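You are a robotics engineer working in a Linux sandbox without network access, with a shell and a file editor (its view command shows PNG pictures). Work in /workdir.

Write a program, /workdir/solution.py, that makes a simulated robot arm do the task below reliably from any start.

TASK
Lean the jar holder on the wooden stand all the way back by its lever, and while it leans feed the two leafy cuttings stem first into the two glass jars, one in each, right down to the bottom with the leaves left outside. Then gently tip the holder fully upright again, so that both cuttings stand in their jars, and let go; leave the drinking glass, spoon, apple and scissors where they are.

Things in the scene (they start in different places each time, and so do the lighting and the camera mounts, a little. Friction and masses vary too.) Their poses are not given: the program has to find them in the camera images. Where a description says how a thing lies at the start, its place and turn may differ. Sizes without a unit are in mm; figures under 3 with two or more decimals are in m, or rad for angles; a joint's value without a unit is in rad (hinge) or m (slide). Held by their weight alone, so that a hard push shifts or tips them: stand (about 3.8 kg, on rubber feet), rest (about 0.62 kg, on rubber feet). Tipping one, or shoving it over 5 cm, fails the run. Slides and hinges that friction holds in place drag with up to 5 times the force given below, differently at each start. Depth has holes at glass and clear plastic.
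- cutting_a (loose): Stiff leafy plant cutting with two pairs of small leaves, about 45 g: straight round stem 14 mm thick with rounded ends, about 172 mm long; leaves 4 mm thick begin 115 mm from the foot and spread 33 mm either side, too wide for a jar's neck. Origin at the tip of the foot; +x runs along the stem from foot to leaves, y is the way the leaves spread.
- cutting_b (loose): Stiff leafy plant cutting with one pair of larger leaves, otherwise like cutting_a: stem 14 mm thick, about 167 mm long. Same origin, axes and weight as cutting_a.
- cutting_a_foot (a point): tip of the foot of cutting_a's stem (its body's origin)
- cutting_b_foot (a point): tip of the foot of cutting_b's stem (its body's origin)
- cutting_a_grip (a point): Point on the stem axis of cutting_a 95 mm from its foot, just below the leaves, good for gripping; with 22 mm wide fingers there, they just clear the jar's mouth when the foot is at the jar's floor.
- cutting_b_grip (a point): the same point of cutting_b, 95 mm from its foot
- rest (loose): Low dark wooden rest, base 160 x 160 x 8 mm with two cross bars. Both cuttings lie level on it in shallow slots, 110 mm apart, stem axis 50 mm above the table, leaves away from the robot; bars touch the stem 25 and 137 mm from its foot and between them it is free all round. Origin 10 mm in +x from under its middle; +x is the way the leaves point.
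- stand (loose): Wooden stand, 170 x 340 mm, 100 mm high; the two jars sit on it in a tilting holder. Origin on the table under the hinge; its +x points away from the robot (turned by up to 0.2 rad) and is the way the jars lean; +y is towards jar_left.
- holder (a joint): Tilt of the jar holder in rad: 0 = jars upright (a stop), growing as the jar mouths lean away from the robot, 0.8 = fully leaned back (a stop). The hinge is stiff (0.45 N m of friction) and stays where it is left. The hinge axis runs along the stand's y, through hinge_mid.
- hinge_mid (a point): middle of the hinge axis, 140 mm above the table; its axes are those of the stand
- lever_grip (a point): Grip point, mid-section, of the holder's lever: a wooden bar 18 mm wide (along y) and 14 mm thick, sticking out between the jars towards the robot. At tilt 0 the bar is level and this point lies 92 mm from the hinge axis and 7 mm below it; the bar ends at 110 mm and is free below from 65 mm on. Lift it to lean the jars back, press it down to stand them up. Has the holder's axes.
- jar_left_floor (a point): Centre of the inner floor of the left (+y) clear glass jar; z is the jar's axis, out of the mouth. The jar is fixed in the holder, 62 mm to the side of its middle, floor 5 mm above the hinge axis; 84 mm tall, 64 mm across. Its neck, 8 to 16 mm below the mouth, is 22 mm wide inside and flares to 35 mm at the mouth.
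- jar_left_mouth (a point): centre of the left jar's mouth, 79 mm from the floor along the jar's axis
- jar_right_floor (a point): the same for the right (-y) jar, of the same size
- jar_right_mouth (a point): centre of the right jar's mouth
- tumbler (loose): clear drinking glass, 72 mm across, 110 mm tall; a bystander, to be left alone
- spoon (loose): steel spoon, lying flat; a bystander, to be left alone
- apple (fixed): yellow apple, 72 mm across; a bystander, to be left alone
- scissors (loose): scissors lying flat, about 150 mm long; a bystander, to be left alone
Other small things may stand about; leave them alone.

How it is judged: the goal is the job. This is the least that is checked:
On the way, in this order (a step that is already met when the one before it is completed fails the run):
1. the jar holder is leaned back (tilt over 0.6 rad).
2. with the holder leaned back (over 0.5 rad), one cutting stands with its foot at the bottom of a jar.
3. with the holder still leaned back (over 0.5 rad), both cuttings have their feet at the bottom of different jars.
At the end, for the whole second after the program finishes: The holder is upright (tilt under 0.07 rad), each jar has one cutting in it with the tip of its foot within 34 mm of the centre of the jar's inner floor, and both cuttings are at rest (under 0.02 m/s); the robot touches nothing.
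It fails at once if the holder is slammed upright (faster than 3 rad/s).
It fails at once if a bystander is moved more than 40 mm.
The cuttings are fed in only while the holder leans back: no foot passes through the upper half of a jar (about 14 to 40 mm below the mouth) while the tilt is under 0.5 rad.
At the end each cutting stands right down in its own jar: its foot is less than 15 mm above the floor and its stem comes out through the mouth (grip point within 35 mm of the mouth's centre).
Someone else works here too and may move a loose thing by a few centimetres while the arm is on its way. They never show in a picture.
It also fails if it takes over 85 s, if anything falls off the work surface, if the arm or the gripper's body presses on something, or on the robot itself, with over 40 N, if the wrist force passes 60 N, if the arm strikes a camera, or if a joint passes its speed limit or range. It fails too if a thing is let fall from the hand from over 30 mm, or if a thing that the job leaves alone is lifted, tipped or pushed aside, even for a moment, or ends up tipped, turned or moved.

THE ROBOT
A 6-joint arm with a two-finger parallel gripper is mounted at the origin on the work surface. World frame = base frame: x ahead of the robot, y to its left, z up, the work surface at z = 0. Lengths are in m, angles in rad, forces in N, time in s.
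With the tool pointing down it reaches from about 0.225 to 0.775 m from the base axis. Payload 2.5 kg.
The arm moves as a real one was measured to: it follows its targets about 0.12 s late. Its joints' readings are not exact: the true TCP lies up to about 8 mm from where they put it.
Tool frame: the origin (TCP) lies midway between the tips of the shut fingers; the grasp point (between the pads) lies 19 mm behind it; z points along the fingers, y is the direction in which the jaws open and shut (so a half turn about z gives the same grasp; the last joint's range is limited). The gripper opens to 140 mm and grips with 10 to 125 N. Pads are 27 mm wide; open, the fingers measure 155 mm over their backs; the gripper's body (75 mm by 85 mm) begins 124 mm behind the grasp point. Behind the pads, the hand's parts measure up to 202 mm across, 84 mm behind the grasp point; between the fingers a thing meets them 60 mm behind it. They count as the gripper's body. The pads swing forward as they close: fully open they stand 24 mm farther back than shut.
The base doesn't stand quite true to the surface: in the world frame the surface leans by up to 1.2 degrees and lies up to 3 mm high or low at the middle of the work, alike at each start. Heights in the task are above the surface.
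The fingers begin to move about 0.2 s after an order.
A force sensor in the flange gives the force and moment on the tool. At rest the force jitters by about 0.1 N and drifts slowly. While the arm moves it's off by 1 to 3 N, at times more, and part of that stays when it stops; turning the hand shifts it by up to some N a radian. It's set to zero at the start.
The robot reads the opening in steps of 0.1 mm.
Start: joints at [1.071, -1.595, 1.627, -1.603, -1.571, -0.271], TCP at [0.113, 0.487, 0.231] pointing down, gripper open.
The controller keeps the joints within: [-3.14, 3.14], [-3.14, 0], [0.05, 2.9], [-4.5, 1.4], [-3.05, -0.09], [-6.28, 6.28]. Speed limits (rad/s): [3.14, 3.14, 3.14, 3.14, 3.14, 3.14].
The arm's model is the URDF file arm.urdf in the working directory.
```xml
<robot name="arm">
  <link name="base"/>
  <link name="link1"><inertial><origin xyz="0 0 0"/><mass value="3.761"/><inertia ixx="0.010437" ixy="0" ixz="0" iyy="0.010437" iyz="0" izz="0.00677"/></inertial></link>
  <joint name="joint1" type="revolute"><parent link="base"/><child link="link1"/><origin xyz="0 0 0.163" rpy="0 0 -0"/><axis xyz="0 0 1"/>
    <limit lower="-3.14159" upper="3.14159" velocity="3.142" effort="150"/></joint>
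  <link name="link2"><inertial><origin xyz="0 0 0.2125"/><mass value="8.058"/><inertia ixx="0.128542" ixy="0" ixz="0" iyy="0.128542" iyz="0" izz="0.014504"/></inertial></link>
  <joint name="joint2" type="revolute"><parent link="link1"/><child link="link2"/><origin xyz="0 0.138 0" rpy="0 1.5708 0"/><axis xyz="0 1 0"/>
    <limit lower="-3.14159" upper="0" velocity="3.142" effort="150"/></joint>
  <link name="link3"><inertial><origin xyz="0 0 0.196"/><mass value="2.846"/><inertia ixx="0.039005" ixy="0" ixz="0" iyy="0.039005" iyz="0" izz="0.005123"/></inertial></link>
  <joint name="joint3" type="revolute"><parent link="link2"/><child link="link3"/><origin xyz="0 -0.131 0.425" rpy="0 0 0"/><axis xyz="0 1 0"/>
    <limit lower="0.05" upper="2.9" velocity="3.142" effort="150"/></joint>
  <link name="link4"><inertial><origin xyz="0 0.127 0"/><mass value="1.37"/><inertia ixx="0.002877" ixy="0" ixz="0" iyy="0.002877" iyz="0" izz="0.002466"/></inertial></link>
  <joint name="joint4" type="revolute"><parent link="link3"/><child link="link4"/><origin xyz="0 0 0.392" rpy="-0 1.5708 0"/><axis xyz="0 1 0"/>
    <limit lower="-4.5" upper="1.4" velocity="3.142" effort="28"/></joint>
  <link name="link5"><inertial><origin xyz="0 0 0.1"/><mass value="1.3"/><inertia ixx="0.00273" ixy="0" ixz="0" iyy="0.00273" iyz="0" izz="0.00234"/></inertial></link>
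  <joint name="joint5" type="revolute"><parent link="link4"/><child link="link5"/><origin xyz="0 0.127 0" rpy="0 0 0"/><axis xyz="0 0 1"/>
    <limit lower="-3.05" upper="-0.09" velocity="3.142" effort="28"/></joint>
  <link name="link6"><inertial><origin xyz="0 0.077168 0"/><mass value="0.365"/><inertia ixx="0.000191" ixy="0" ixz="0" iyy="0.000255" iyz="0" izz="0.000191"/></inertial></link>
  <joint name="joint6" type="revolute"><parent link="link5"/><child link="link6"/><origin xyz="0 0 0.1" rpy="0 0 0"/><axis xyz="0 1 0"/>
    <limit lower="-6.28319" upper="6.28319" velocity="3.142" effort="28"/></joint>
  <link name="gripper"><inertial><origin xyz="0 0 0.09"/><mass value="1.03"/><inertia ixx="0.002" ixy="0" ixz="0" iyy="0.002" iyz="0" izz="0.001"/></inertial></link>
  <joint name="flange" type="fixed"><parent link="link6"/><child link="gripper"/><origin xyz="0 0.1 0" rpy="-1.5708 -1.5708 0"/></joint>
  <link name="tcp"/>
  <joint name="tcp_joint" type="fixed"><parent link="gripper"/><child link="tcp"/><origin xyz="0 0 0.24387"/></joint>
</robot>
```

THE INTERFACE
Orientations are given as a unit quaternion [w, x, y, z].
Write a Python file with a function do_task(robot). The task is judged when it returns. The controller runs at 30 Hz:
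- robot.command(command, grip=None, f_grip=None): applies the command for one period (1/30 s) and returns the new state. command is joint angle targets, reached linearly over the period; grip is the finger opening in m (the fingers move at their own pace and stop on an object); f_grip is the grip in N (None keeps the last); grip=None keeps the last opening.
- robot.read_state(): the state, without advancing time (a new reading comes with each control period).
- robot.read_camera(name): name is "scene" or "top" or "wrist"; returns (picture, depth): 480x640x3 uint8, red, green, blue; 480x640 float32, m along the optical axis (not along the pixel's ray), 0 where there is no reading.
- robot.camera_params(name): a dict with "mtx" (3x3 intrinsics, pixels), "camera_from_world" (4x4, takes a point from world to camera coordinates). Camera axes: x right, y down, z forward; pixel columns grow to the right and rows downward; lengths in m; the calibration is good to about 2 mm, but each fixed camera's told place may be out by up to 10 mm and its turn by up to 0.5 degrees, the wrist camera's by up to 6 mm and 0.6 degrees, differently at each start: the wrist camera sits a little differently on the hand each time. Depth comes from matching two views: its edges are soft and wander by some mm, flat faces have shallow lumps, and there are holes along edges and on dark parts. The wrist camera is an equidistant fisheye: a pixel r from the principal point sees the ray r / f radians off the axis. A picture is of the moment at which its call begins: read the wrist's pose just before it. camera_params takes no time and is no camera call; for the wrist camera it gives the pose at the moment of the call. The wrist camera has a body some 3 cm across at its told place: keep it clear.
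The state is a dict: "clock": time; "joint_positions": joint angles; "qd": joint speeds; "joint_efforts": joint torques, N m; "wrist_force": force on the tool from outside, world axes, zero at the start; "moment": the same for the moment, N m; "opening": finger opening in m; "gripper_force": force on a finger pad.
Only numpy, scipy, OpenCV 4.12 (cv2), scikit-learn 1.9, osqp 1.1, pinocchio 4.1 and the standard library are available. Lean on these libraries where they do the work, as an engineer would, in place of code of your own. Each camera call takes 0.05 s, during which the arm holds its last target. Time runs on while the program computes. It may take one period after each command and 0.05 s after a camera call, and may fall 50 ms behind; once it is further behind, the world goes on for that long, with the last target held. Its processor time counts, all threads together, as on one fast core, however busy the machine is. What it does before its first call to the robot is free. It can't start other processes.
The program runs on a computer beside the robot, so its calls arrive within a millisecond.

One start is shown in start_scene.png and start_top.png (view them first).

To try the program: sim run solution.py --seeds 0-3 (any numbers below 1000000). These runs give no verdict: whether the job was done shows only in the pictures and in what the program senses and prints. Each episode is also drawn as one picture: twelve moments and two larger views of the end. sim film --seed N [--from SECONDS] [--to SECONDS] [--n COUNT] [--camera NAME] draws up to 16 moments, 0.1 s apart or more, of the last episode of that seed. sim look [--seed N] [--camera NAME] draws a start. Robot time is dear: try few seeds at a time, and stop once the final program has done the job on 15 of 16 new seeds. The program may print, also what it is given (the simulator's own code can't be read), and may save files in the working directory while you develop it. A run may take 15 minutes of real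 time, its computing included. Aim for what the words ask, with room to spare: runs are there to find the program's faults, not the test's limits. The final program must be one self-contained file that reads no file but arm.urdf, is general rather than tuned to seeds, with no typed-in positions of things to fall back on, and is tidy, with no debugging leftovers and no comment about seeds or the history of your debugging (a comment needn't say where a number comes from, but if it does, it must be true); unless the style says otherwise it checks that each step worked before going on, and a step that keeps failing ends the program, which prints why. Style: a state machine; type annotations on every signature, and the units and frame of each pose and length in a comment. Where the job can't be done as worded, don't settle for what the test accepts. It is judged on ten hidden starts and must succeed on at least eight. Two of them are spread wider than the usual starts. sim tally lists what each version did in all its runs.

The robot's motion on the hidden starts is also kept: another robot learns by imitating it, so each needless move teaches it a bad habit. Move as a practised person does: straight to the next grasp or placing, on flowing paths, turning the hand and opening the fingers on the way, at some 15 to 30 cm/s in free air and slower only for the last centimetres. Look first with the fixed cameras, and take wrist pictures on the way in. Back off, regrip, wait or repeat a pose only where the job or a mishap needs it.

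```bash
cd /workdir; ls -la; sim --help; nproc; python3 -V
```

View /workdir/start_scene.png

View /workdir/start_top.png

```text
total 832
drwxr-xr-x  3 agent agent   4096 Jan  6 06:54 .
drwxr-xr-x 23 root  root    4096 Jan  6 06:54 ..
-rw-r--r--  1 agent agent   2854 Jan  1  1970 arm.urdf
drwxr-xr-x  2 agent agent   4096 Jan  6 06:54 pics
-rw-r--r--  1 agent agent 417975 Jan  1  1970 start_scene.png
-rw-r--r--  1 agent agent 411631 Jan  1  1970 start_top.png
usage: sim [-h] {run,look,film,tally} ...

positional arguments:
  {run,look,film,tally}

options:
  -h, --help            show this help message and exit
4
Python 3.13.15
```

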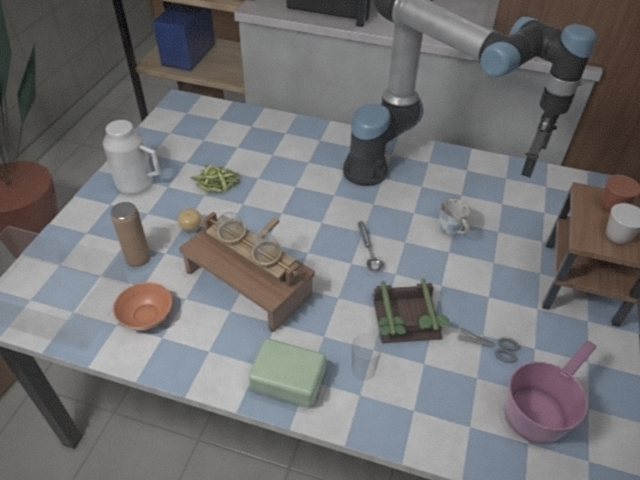

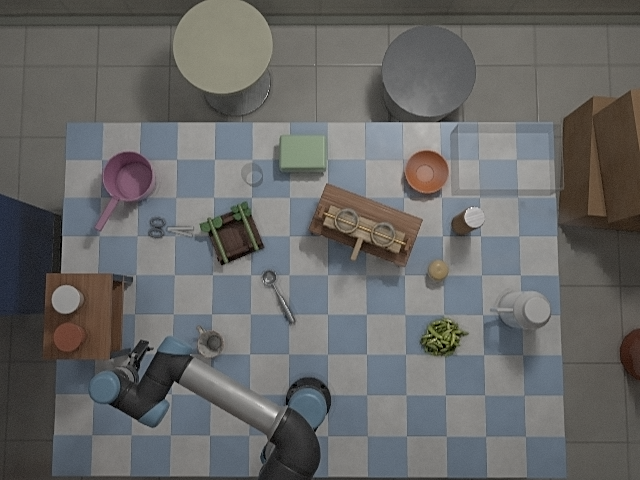

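```bash
cd /workdir; for c in run look film tally; do sim $c --help; done; ls pics; cat arm.urdf | tail -8; sim tally; python3 -c "import matplotlib" ; pip list 2>/dev/null
```

```text
usage: sim run [-h] [--seeds SEEDS] [--film] program

positional arguments:
  program

options:
  -h, --help     show this help message and exit
  --seeds SEEDS
  --film
usage: sim look [-h] [--seed SEED] [--camera CAMERA]

options:
  -h, --help       show this help message and exit
  --seed SEED
  --camera CAMERA
usage: sim film [-h] [--seed SEED] [--from START] [--to STOP] [--n N]
                [--camera CAMERA]

options:
  -h, --help       show this help message and exit
  --seed SEED
  --from START
  --to STOP
  --n N
  --camera CAMERA
usage: sim tally [-h] [program]

positional arguments:
  program

options:
  -h, --help  show this help message and exit
  <link name="link6"><inertial><origin xyz="0 0.077168 0"/><mass value="0.365"/><inertia ixx="0.000191" ixy="0" ixz="0" iyy="0.000255" iyz="0" izz="0.000191"/></inertial></link>
  <joint name="joint6" type="revolute"><parent link="link5"/><child link="link6"/><origin xyz="0 0 0.1" rpy="0 0 0"/><axis xyz="0 1 0"/>
    <limit lower="-6.28319" upper="6.28319" velocity="3.142" effort="28"/></joint>
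  <link name="gripper"><inertial><origin xyz="0 0 0.09"/><mass value="1.03"/><inertia ixx="0.002" ixy="0" ixz="0" iyy="0.002" iyz="0" izz="0.001"/></inertial></link>
  <joint name="flange" type="fixed"><parent link="link6"/><child link="gripper"/><origin xyz="0 0.1 0" rpy="-1.5708 -1.5708 0"/></joint>
  <link name="tcp"/>
  <joint name="tcp_joint" type="fixed"><parent link="gripper"/><child link="tcp"/><origin xyz="0 0 0.24387"/></joint>
</robot>no runs yet
Traceback (most recent call last):
  File "<string>", line 1, in <module>
    import matplotlib
ModuleNotFoundError: No module named 'matplotlib'
```

```bash
cd /workdir; for s in 0 1 2 3 4 5; do sim look --seed $s --camera top; done; sim look --seed 0 --camera wrist;  sim look --seed 0; ls pics
```

```text
picture: /workdir/pics/look_1.png
picture: /workdir/pics/look_2.png
picture: /workdir/pics/look_3.png
picture: /workdir/pics/look_4.png
picture: /workdir/pics/look_5.png
picture: /workdir/pics/look_6.png
picture: /workdir/pics/look_7.png
picture: /workdir/pics/look_8.png
look_1.png
look_2.png
look_3.png
look_4.png
look_5.png
look_6.png
look_7.png
look_8.png
```

```bash
cd /workdir; python3 -c "
import cv2,numpy as np
im=[cv2.imread(f'pics/look_{i}.png') for i in range(1,9)]
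print([i.shape for i in im])
cv2.imwrite('m.png',np.vstack([np.hstack(im[0:3]),np.hstack(im[3:6])]))"
```

View /workdir/m.png

View /workdir/pics/look_7.png

```text
[(480, 640, 3), (480, 640, 3), (480, 640, 3), (480, 640, 3), (480, 640, 3), (480, 640, 3), (480, 640, 3), (480, 640, 3)]
```

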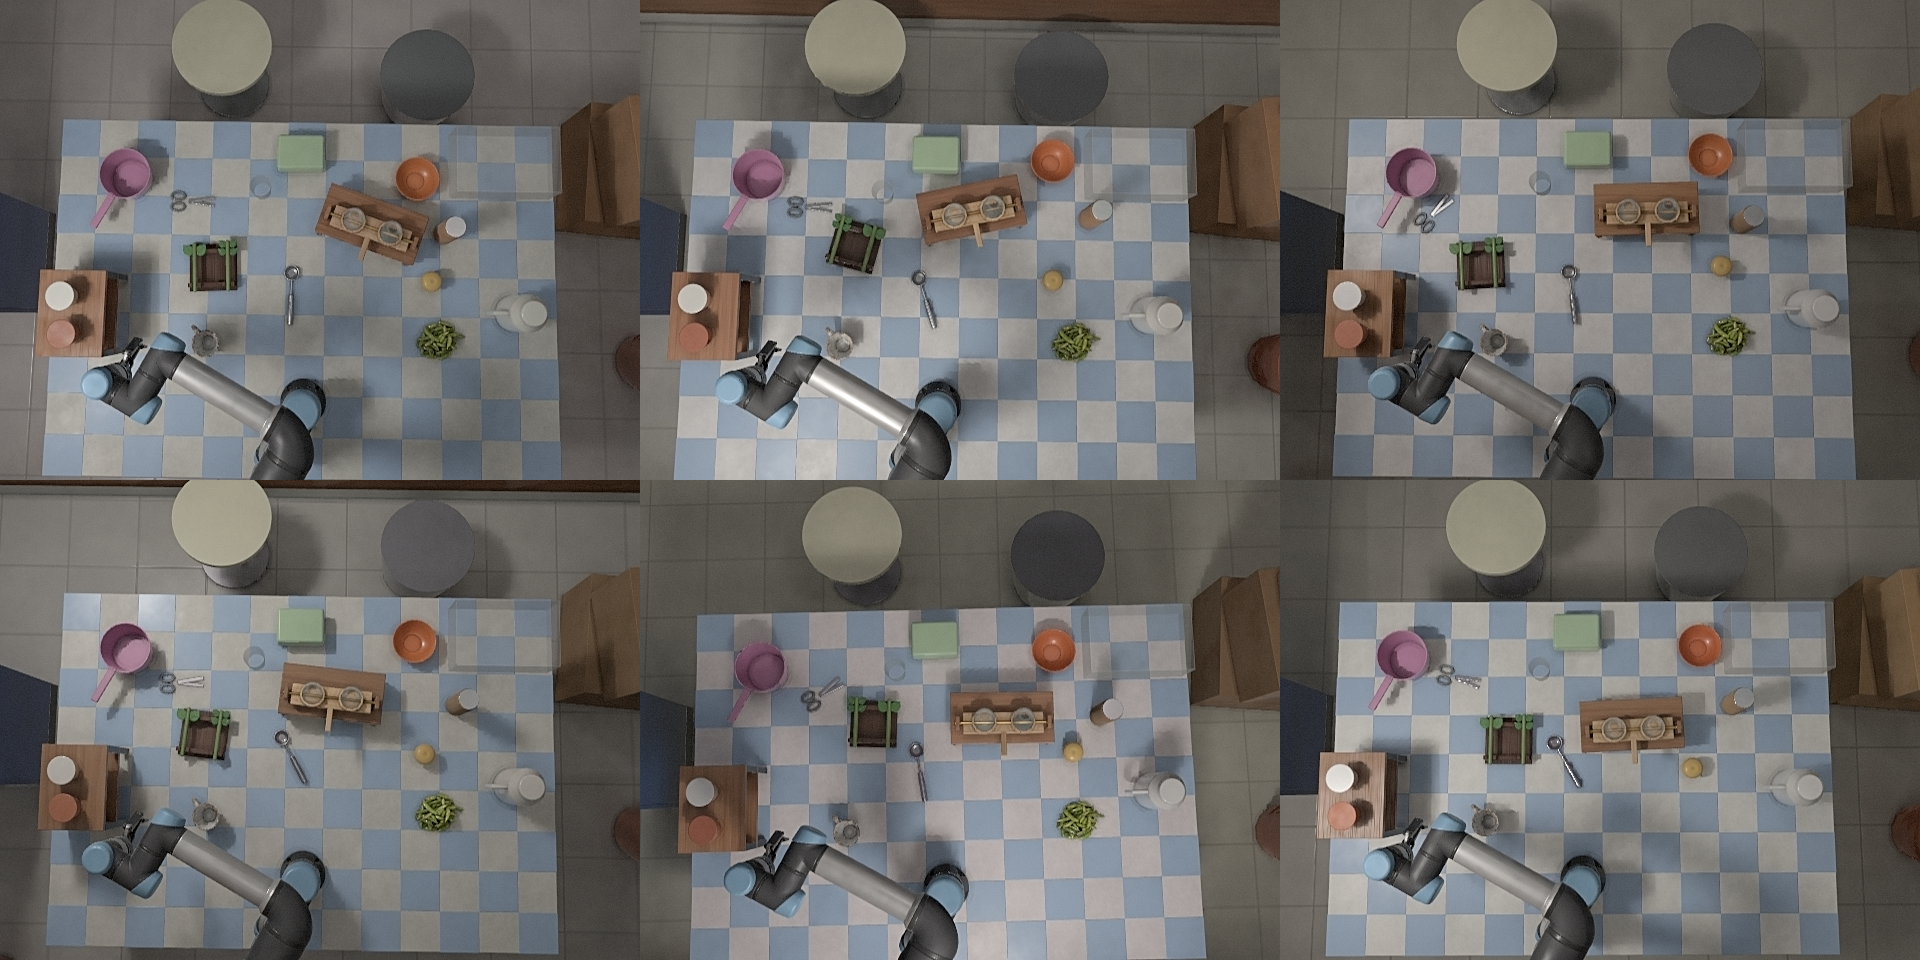

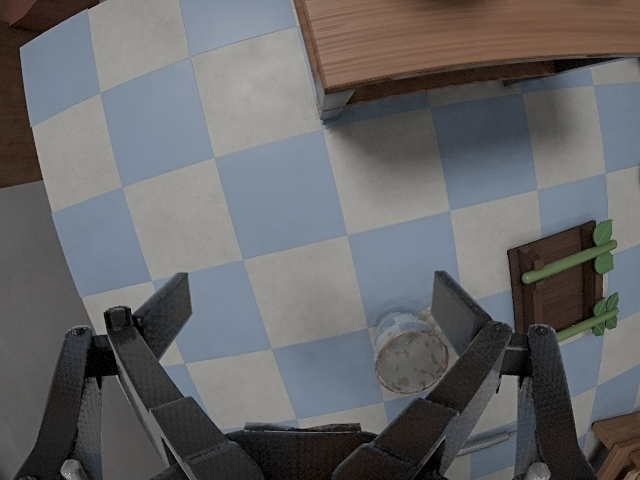

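```bash
cd /workdir; mkdir -p d; cat > cap.py <<'E'
import numpy as np, pickle, os, glob
def do_task(robot):
    out={'state':robot.read_state()}
    for c in ('top','scene','wrist'):
        out[c]=(robot.camera_params(c),)+tuple(robot.read_camera(c))
    out['top2']=(robot.camera_params('top'),)+tuple(robot.read_camera('top'))
    n=len(glob.glob('d/cap*.pkl'))
    pickle.dump(out,open(f'd/cap{n}_{int(out["top"][1].sum())%1000}.pkl','wb'))
    np.set_printoptions(precision=4,suppress=True)
    print(n,out['state'])
    for c in ('top','scene','wrist'): print(c,out[c][0])
E
time sim run cap.py --seeds 0-3; ls d
```

```text
seed 0: ran (1.5 s)
  peaks (forces smoothed over 0.04 s; joint_speed as a share of its limit): {'wrist_N': 0.02, 'joint_speed': 0.0}
  printed:
    2 {'clock': 0.0, 'joint_positions': array([ 1.0707, -1.5945,  1.6272, -1.6035, -1.5708, -0.2713]), 'qd': array([ 0.0012, -0.0007, -0.0026, -0.0012, -0.0024, -0.0002]), 'joint_efforts': array([  0.0894, -23.1065, -23.6922,  -2.6439,  -0.0189,   0.0069]), 'wrist_force': array([0., 0., 0.]), 'moment': array([-0.    , -0.0005,  0.0003]), 'gripper_force': 0.0, 'opening': 0.139997}
    top {'mtx': array([[656.7897,   0.    , 309.4869],
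           [  0.    , 656.7897, 234.8998],
           [  0.    ,   0.    ,   1.    ]]), 'camera_from_world': array([[ 0.0082, -0.9998, -0.0164, -0.0198],
           [-0.9933, -0.0063, -0.115 ,  0.5496],
           [ 0.1149,  0.0172, -0.9932,  2.1817],
           [ 0.    ,  0.    ,  0.    ,  1.    ]])}
    scene {'mtx': array([[580.4033,   0.    , 319.0393],
           [  0.    , 580.4033, 248.4727],
           [  0.    ,   0.    ,   1.    ]]), 'camera_from_world': array([[-0.2849,  0.9582,  0.026 ,  0.1629],
           [ 0.6986,  0.2261, -0.6789, -0.2653],
           [-0.6564, -0.1753, -0.7338,  1.9636],
           [ 0.    ,  0.    ,  0.    ,  1.    ]])}
    wrist {'mtx': array([[379.3205,   0.    , 320.7403],
           [  0.    , 379.3205, 236.6439],
           [  0.    ,   0.    ,   1.    ]]), 'camera_from_world': array([[ 0.974 , -0.2265,  0.0007, -0.0083],
           [-0.2206, -0.9481,  0.229 ,  0.4568],
           [-0.0512, -0.2232, -0.9734,  0.5738],
           [ 0.    ,  0.    ,  0.    ,  1.    ]])}
seed 1: ran (1.5 s)
  peaks (forces smoothed over 0.04 s; joint_speed as a share of its limit): {'wrist_N': 0.02, 'joint_speed': 0.0}
  printed:
    1 {'clock': 0.0, 'joint_positions': array([ 1.0707, -1.5945,  1.6272, -1.6035, -1.5708, -0.2713]), 'qd': array([-0.0005,  0.0005, -0.0023, -0.0003,  0.0023,  0.0019]), 'joint_efforts': array([  0.0932, -23.1292, -23.6836,  -2.6414,   0.0003,   0.0161]), 'wrist_force': array([0., 0., 0.]), 'moment': array([0.0057, 0.0038, 0.0021]), 'gripper_force': 0.0, 'opening': 0.139997}
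    top {'mtx': array([[656.7897,   0.    , 309.4869],
           [  0.    , 656.7897, 234.8998],
           [  0.    ,   0.    ,   1.    ]]), 'camera_from_world': array([[ 0.0144, -0.9999, -0.0067, -0.0208],
           [-0.9929, -0.0135, -0.1185,  0.5491],
           [ 0.1184,  0.0083, -0.9929,  2.1592],
           [ 0.    ,  0.    ,  0.    ,  1.    ]])}
    scene {'mtx': array([[580.4033,   0.    , 319.0393],
           [  0.    , 580.4033, 248.4727],
           [  0.    ,   0.    ,   1.    ]]), 'camera_from_world': array([[-0.2988,  0.9543,  0.0038,  0.1877],
           [ 0.715 ,  0.2265, -0.6614, -0.3092],
           [-0.632 , -0.1949, -0.75  ,  1.9449],
           [ 0.    ,  0.    ,  0.    ,  1.    ]])}
    wrist {'mtx': array([[379.3205,   0.    , 320.7403],
           [  0.    , 379.3205, 236.6439],
           [  0.    ,   0.    ,   1.    ]]), 'camera_from_world': array([[ 0.974 , -0.2265,  0.0007, -0.0083],
           [-0.2206, -0.9481,  0.229 ,  0.4568],
           [-0.0512, -0.2232, -0.9734,  0.5738],
           [ 0.    ,  0.    ,  0.    ,  1.    ]])}
seed 2: ran (1.5 s)
  peaks (forces smoothed over 0.04 s; joint_speed as a share of its limit): {'wrist_N': 0.02, 'joint_speed': 0.0}
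  printed:
    0 {'clock': 0.0, 'joint_positions': array([ 1.0707, -1.5945,  1.6272, -1.6035, -1.5708, -0.2713]), 'qd': array([-0.0008, -0.0011,  0.0014,  0.0007,  0.0011, -0.0021]), 'joint_efforts': array([  0.0895, -23.1445, -23.6928,  -2.6443,  -0.0173,  -0.0125]), 'wrist_force': array([0., 0., 0.]), 'moment': array([-0.0001,  0.0008,  0.0006]), 'gripper_force': 0.0, 'opening': 0.139997}
    top {'mtx': array([[656.7897,   0.    , 309.4869],
           [  0.    , 656.7897, 234.8998],
           [  0.    ,   0.    ,   1.    ]]), 'camera_from_world': array([[ 0.0017, -0.9994, -0.035 ,  0.015 ],
           [-0.9932,  0.0024, -0.1167,  0.5477],
           [ 0.1167,  0.035 , -0.9925,  2.1658],
           [ 0.    ,  0.    ,  0.    ,  1.    ]])}
    scene {'mtx': array([[580.4033,   0.    , 319.0393],
           [  0.    , 580.4033, 248.4727],
           [  0.    ,   0.    ,   1.    ]]), 'camera_from_world': array([[-0.3117,  0.9496,  0.0331,  0.16  ],
           [ 0.6961,  0.2519, -0.6723, -0.2696],
           [-0.6468, -0.1865, -0.7395,  1.9392],
           [ 0.    ,  0.    ,  0.    ,  1.    ]])}
    wrist {'mtx': array([[379.3205,   0.    , 320.7403],
           [  0.    , 379.3205, 236.6439],
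           [  0.    ,   0.    ,   1.    ]]), 'camera_from_world': array([[ 0.974 , -0.2265,  0.0007, -0.0083],
           [-0.2206, -0.9481,  0.229 ,  0.4568],
           [-0.0512, -0.2232, -0.9734,  0.5738],
           [ 0.    ,  0.    ,  0.    ,  1.    ]])}
seed 3: ran (1.5 s)
  peaks (forces smoothed over 0.04 s; joint_speed as a share of its limit): {'wrist_N': 0.02, 'joint_speed': 0.0}
  printed:
    3 {'clock': 0.0, 'joint_positions': array([ 1.0707, -1.5945,  1.6272, -1.6035, -1.5708, -0.2713]), 'qd': array([-0.0012,  0.0013,  0.0001,  0.0012, -0.0009, -0.0015]), 'joint_efforts': array([  0.075 , -23.1702, -23.6967,  -2.6248,  -0.0091,  -0.0025]), 'wrist_force': array([0., 0., 0.]), 'moment': array([-0.0045,  0.0007,  0.0034]), 'gripper_force': 0.0, 'opening': 0.139997}
    top {'mtx': array([[656.7897,   0.    , 309.4869],
           [  0.    , 656.7897, 234.8998],
           [  0.    ,   0.    ,   1.    ]]), 'camera_from_world': array([[ 0.0151, -0.9998, -0.0147, -0.0376],
           [-0.9956, -0.0136, -0.0932,  0.5266],
           [ 0.093 ,  0.0161, -0.9955,  2.2075],
           [ 0.    ,  0.    ,  0.    ,  1.    ]])}
    scene {'mtx': array([[580.4033,   0.    , 319.0393],
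           [  0.    , 580.4033, 248.4727],
           [  0.    ,   0.    ,   1.    ]]), 'camera_from_world': array([[-0.3157,  0.9488,  0.0109,  0.1991],
           [ 0.6918,  0.238 , -0.6817, -0.2597],
           [-0.6494, -0.2077, -0.7315,  1.9518],
           [ 0.    ,  0.    ,  0.    ,  1.    ]])}
    wrist {'mtx': array([[379.3205,   0.    , 320.7403],
           [  0.    , 379.3205, 236.6439],
           [  0.    ,   0.    ,   1.    ]]), 'camera_from_world': array([[ 0.974 , -0.2265,  0.0007, -0.0083],
           [-0.2206, -0.9481,  0.229 ,  0.4568],
           [-0.0512, -0.2232, -0.9734,  0.5738],
           [ 0.    ,  0.    ,  0.    ,  1.    ]])}
4 run
cap0_791.pkl
cap1_875.pkl
cap2_182.pkl
cap3_724.pkl

real	0m7.123s
user	0m0.031s
sys	0m0.013s
```

```bash
cd /workdir; cat > u.py <<'E'
import numpy as np, cv2, pickle, glob, pinocchio as pin
np.set_printoptions(precision=4,suppress=True,linewidth=160)
def cloud(p,dep,fish=False):
    K=p['mtx'];v,u=np.mgrid[0:480,0:640]
    x=(u-K[0,2])/K[0,0];y=(v-K[1,2])/K[1,1]
    if fish:
        r=np.hypot(x,y)+1e-9;s=np.tan(np.minimum(r,1.5))/r;x=x*s;y=y*s
    P=np.stack([x*dep,y*dep,dep],-1)
    T=np.linalg.inv(p['camera_from_world'])
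    return P@T[:3,:3].T+T[:3,3]
def col(z,lo,hi,m=None):
    c=cv2.applyColorMap(np.clip((z-lo)/(hi-lo)*255,0,255).astype(np.uint8),cv2.COLORMAP_TURBO)
    if m is not None: c[~m]=0
    return c
E
python3 -c "
from u import *
d=pickle.load(open('d/cap0_791.pkl','rb'))
rows=[]
for c,(x0,x1,y0,y1) in (('top',(140,460,140,320)),('scene',(150,470,180,360))):
    p,im,dep=d[c];P=cloud(p,dep)
    a=im[y0:y1,x0:x1,::-1];b=col(P[...,2],-0.02,0.25,dep>0)[y0:y1,x0:x1]
    rows.append(cv2.resize(np.hstack([a,b]),None,fx=3,fy=3,interpolation=cv2.INTER_CUBIC))
cv2.imwrite('m.png',np.vstack(rows))
p,im,dep=d['wrist'];P=cloud(p,dep,True)
cv2.imwrite('m2.png',np.hstack([im[...,::-1],col(P[...,2],-0.02,0.35,dep>0)]))
m=pin.buildModelFromUrdf('arm.urdf');da=m.createData();pin.framesForwardKinematics(m,da,d['state']['joint_positions']);T=da.oMf[m.getFrameId('tcp')].homogeneous
print(T);print(np.linalg.inv(T)@np.linalg.inv(p['camera_from_world']))
for c in ('top','scene'): print(np.linalg.inv(d[c][0]['camera_from_world'])[:3,3])
"
```

View /workdir/m.png

View /workdir/m2.png

```text
[[ 0.2268  0.9739  0.      0.1134]
 [ 0.9739 -0.2268 -0.      0.487 ]
 [-0.      0.     -1.      0.2312]
 [ 0.      0.      0.      1.    ]]
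[[ 0.0003 -0.9734 -0.229   0.0761]
 [ 1.      0.0002  0.0007  0.0078]
 [-0.0006 -0.229   0.9734 -0.2228]
 [ 0.      0.      0.      1.    ]]
[ 0.2912 -0.062   2.2141]
[1.4918 0.2776 1.2476]
```

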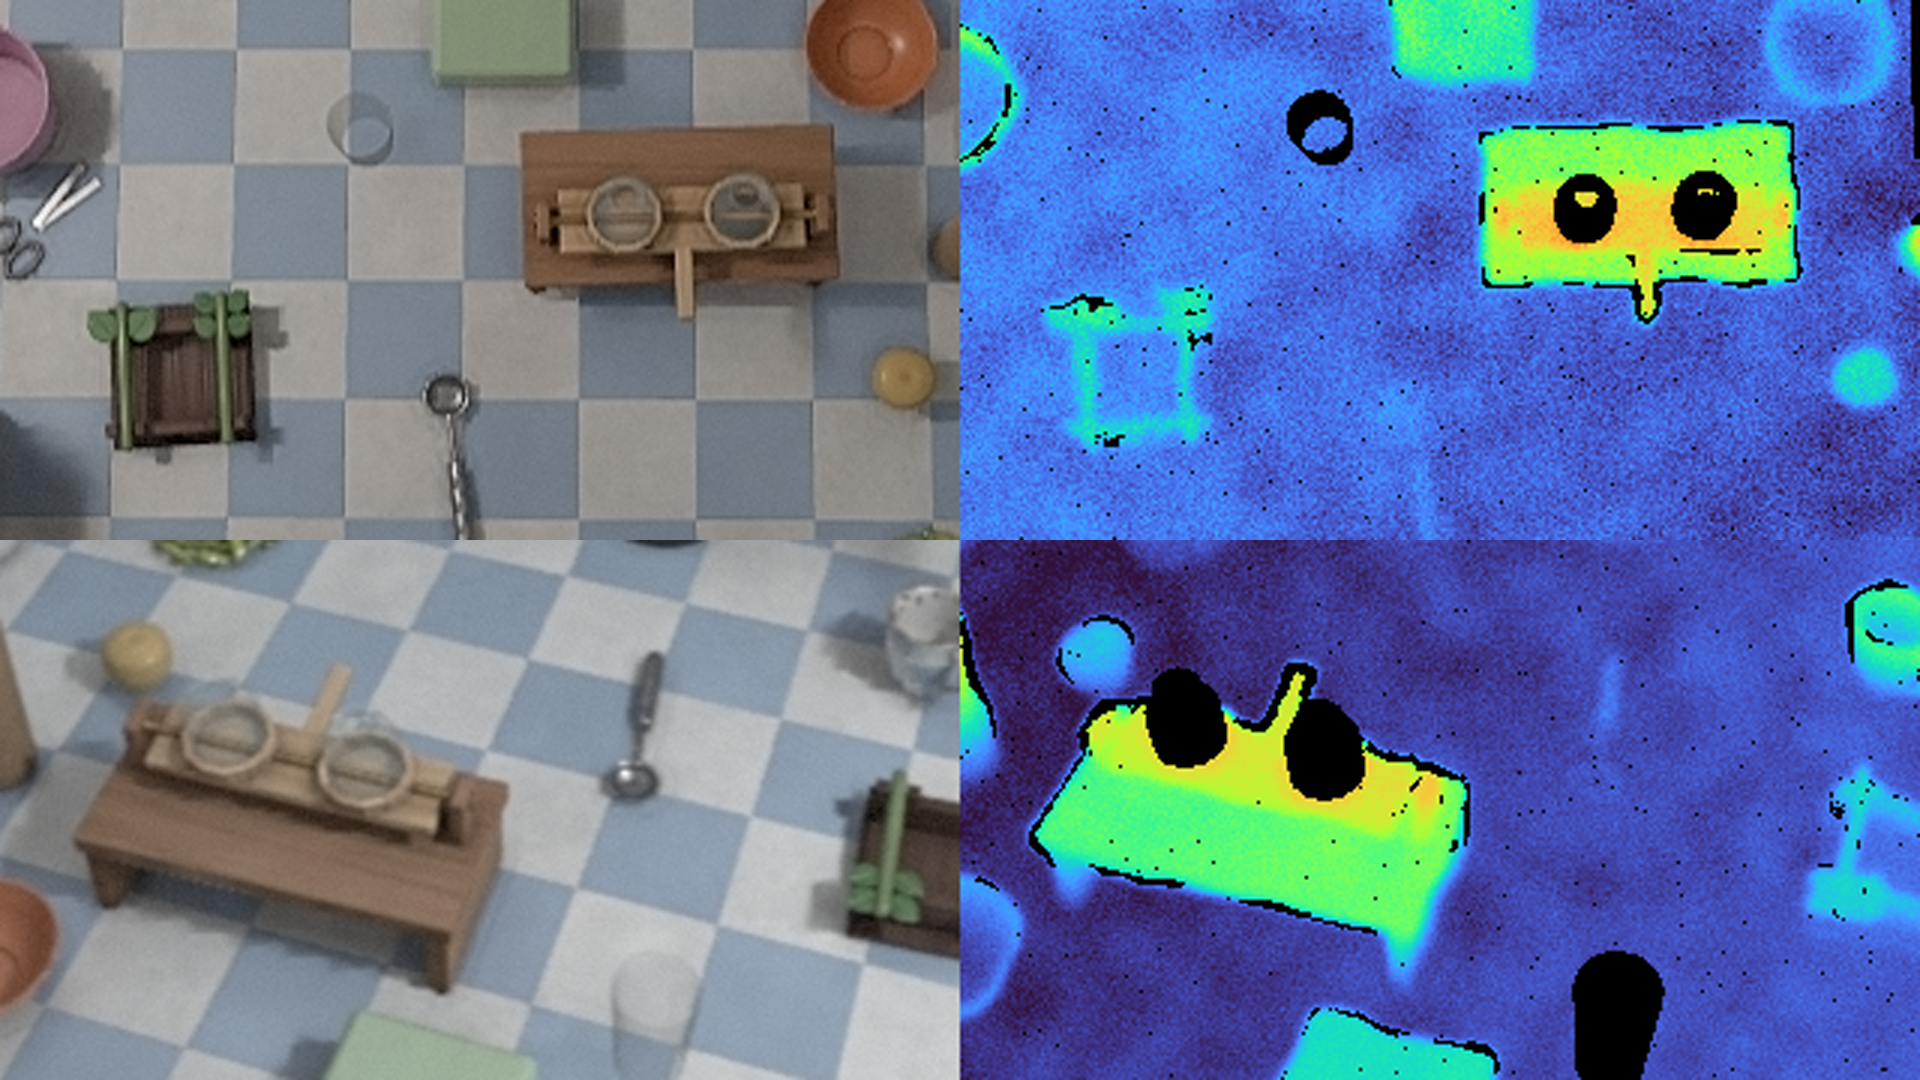

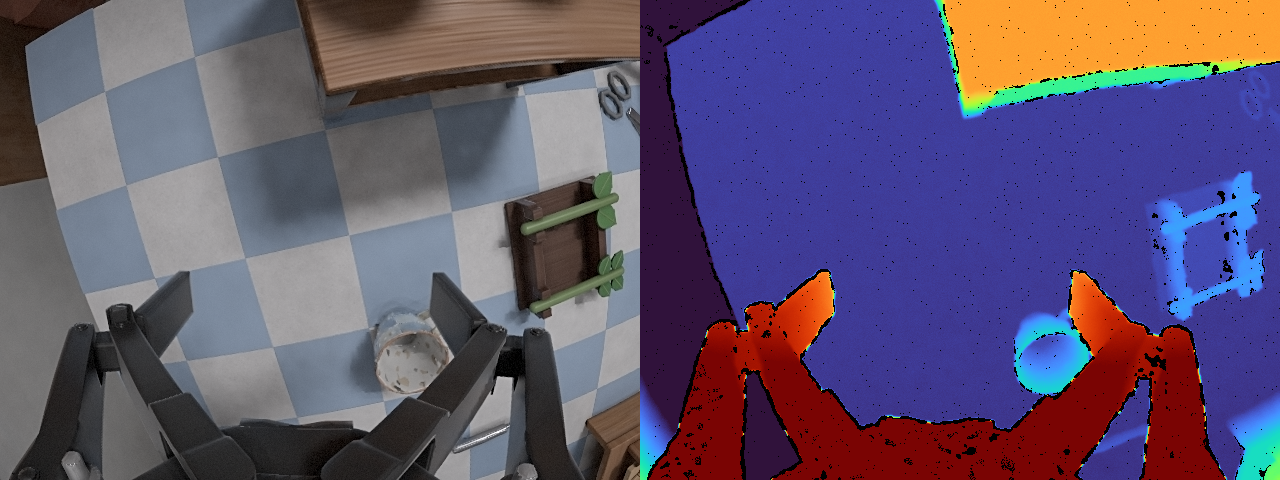

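```bash
cd /workdir; python3 -c "
from u import *
rows=[]
for f in sorted(glob.glob('d/cap*.pkl')):
    d=pickle.load(open(f,'rb'))
    p,im,dep=d['top'];P=cloud(p,dep)
    m=(dep>0)&(abs(P[...,2])<0.03)&(P[...,0]>0.1)&(P[...,0]<0.85)&(abs(P[...,1])<0.6)
    for it in range(3):
        A=np.c_[P[m][:,:2],np.ones(m.sum())];c=np.linalg.lstsq(A,P[m][:,2],rcond=None)[0];H=P[...,2]-P[...,:2]@c[:2]-c[2];m&=abs(H)<0.012
    print(c,H[m].std())
    lab=cv2.cvtColor(im,cv2.COLOR_RGB2LAB).astype(float)
    rows.append(np.hstack([im[120:380,20:560,::-1],col(lab[...,1],110,150)[120:380,20:560],col(lab[...,2],110,160)[120:380,20:560]]))
    s=(dep>0)&(H>0.25)&(P[...,1]>0.55)&(P[...,0]>0.18)&(P[...,1]<0.9)&(P[...,0]<0.5);print('shelf',np.percentile(P[s],[1,99],axis=0))
cv2.imwrite('m.png',np.vstack(rows))
"
```

View /workdir/m.png

```text
[0.0052 0.0177 0.0095] 0.005835117779368433
shelf [[0.1877 0.61   0.2726]
 [0.3941 0.7729 0.3456]]
[0.0006 0.0231 0.0043] 0.005870551209688621
shelf [[0.1822 0.6553 0.2707]
 [0.367  0.7789 0.3409]]
[-0.0001  0.0144  0.0013] 0.005884035737232768
shelf [[0.1829 0.6069 0.2607]
 [0.3927 0.7746 0.3353]]
[0.0005 0.0085 0.0075] 0.006032167225135873
shelf [[0.1832 0.6328 0.2638]
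 [0.3794 0.7594 0.3357]]
```

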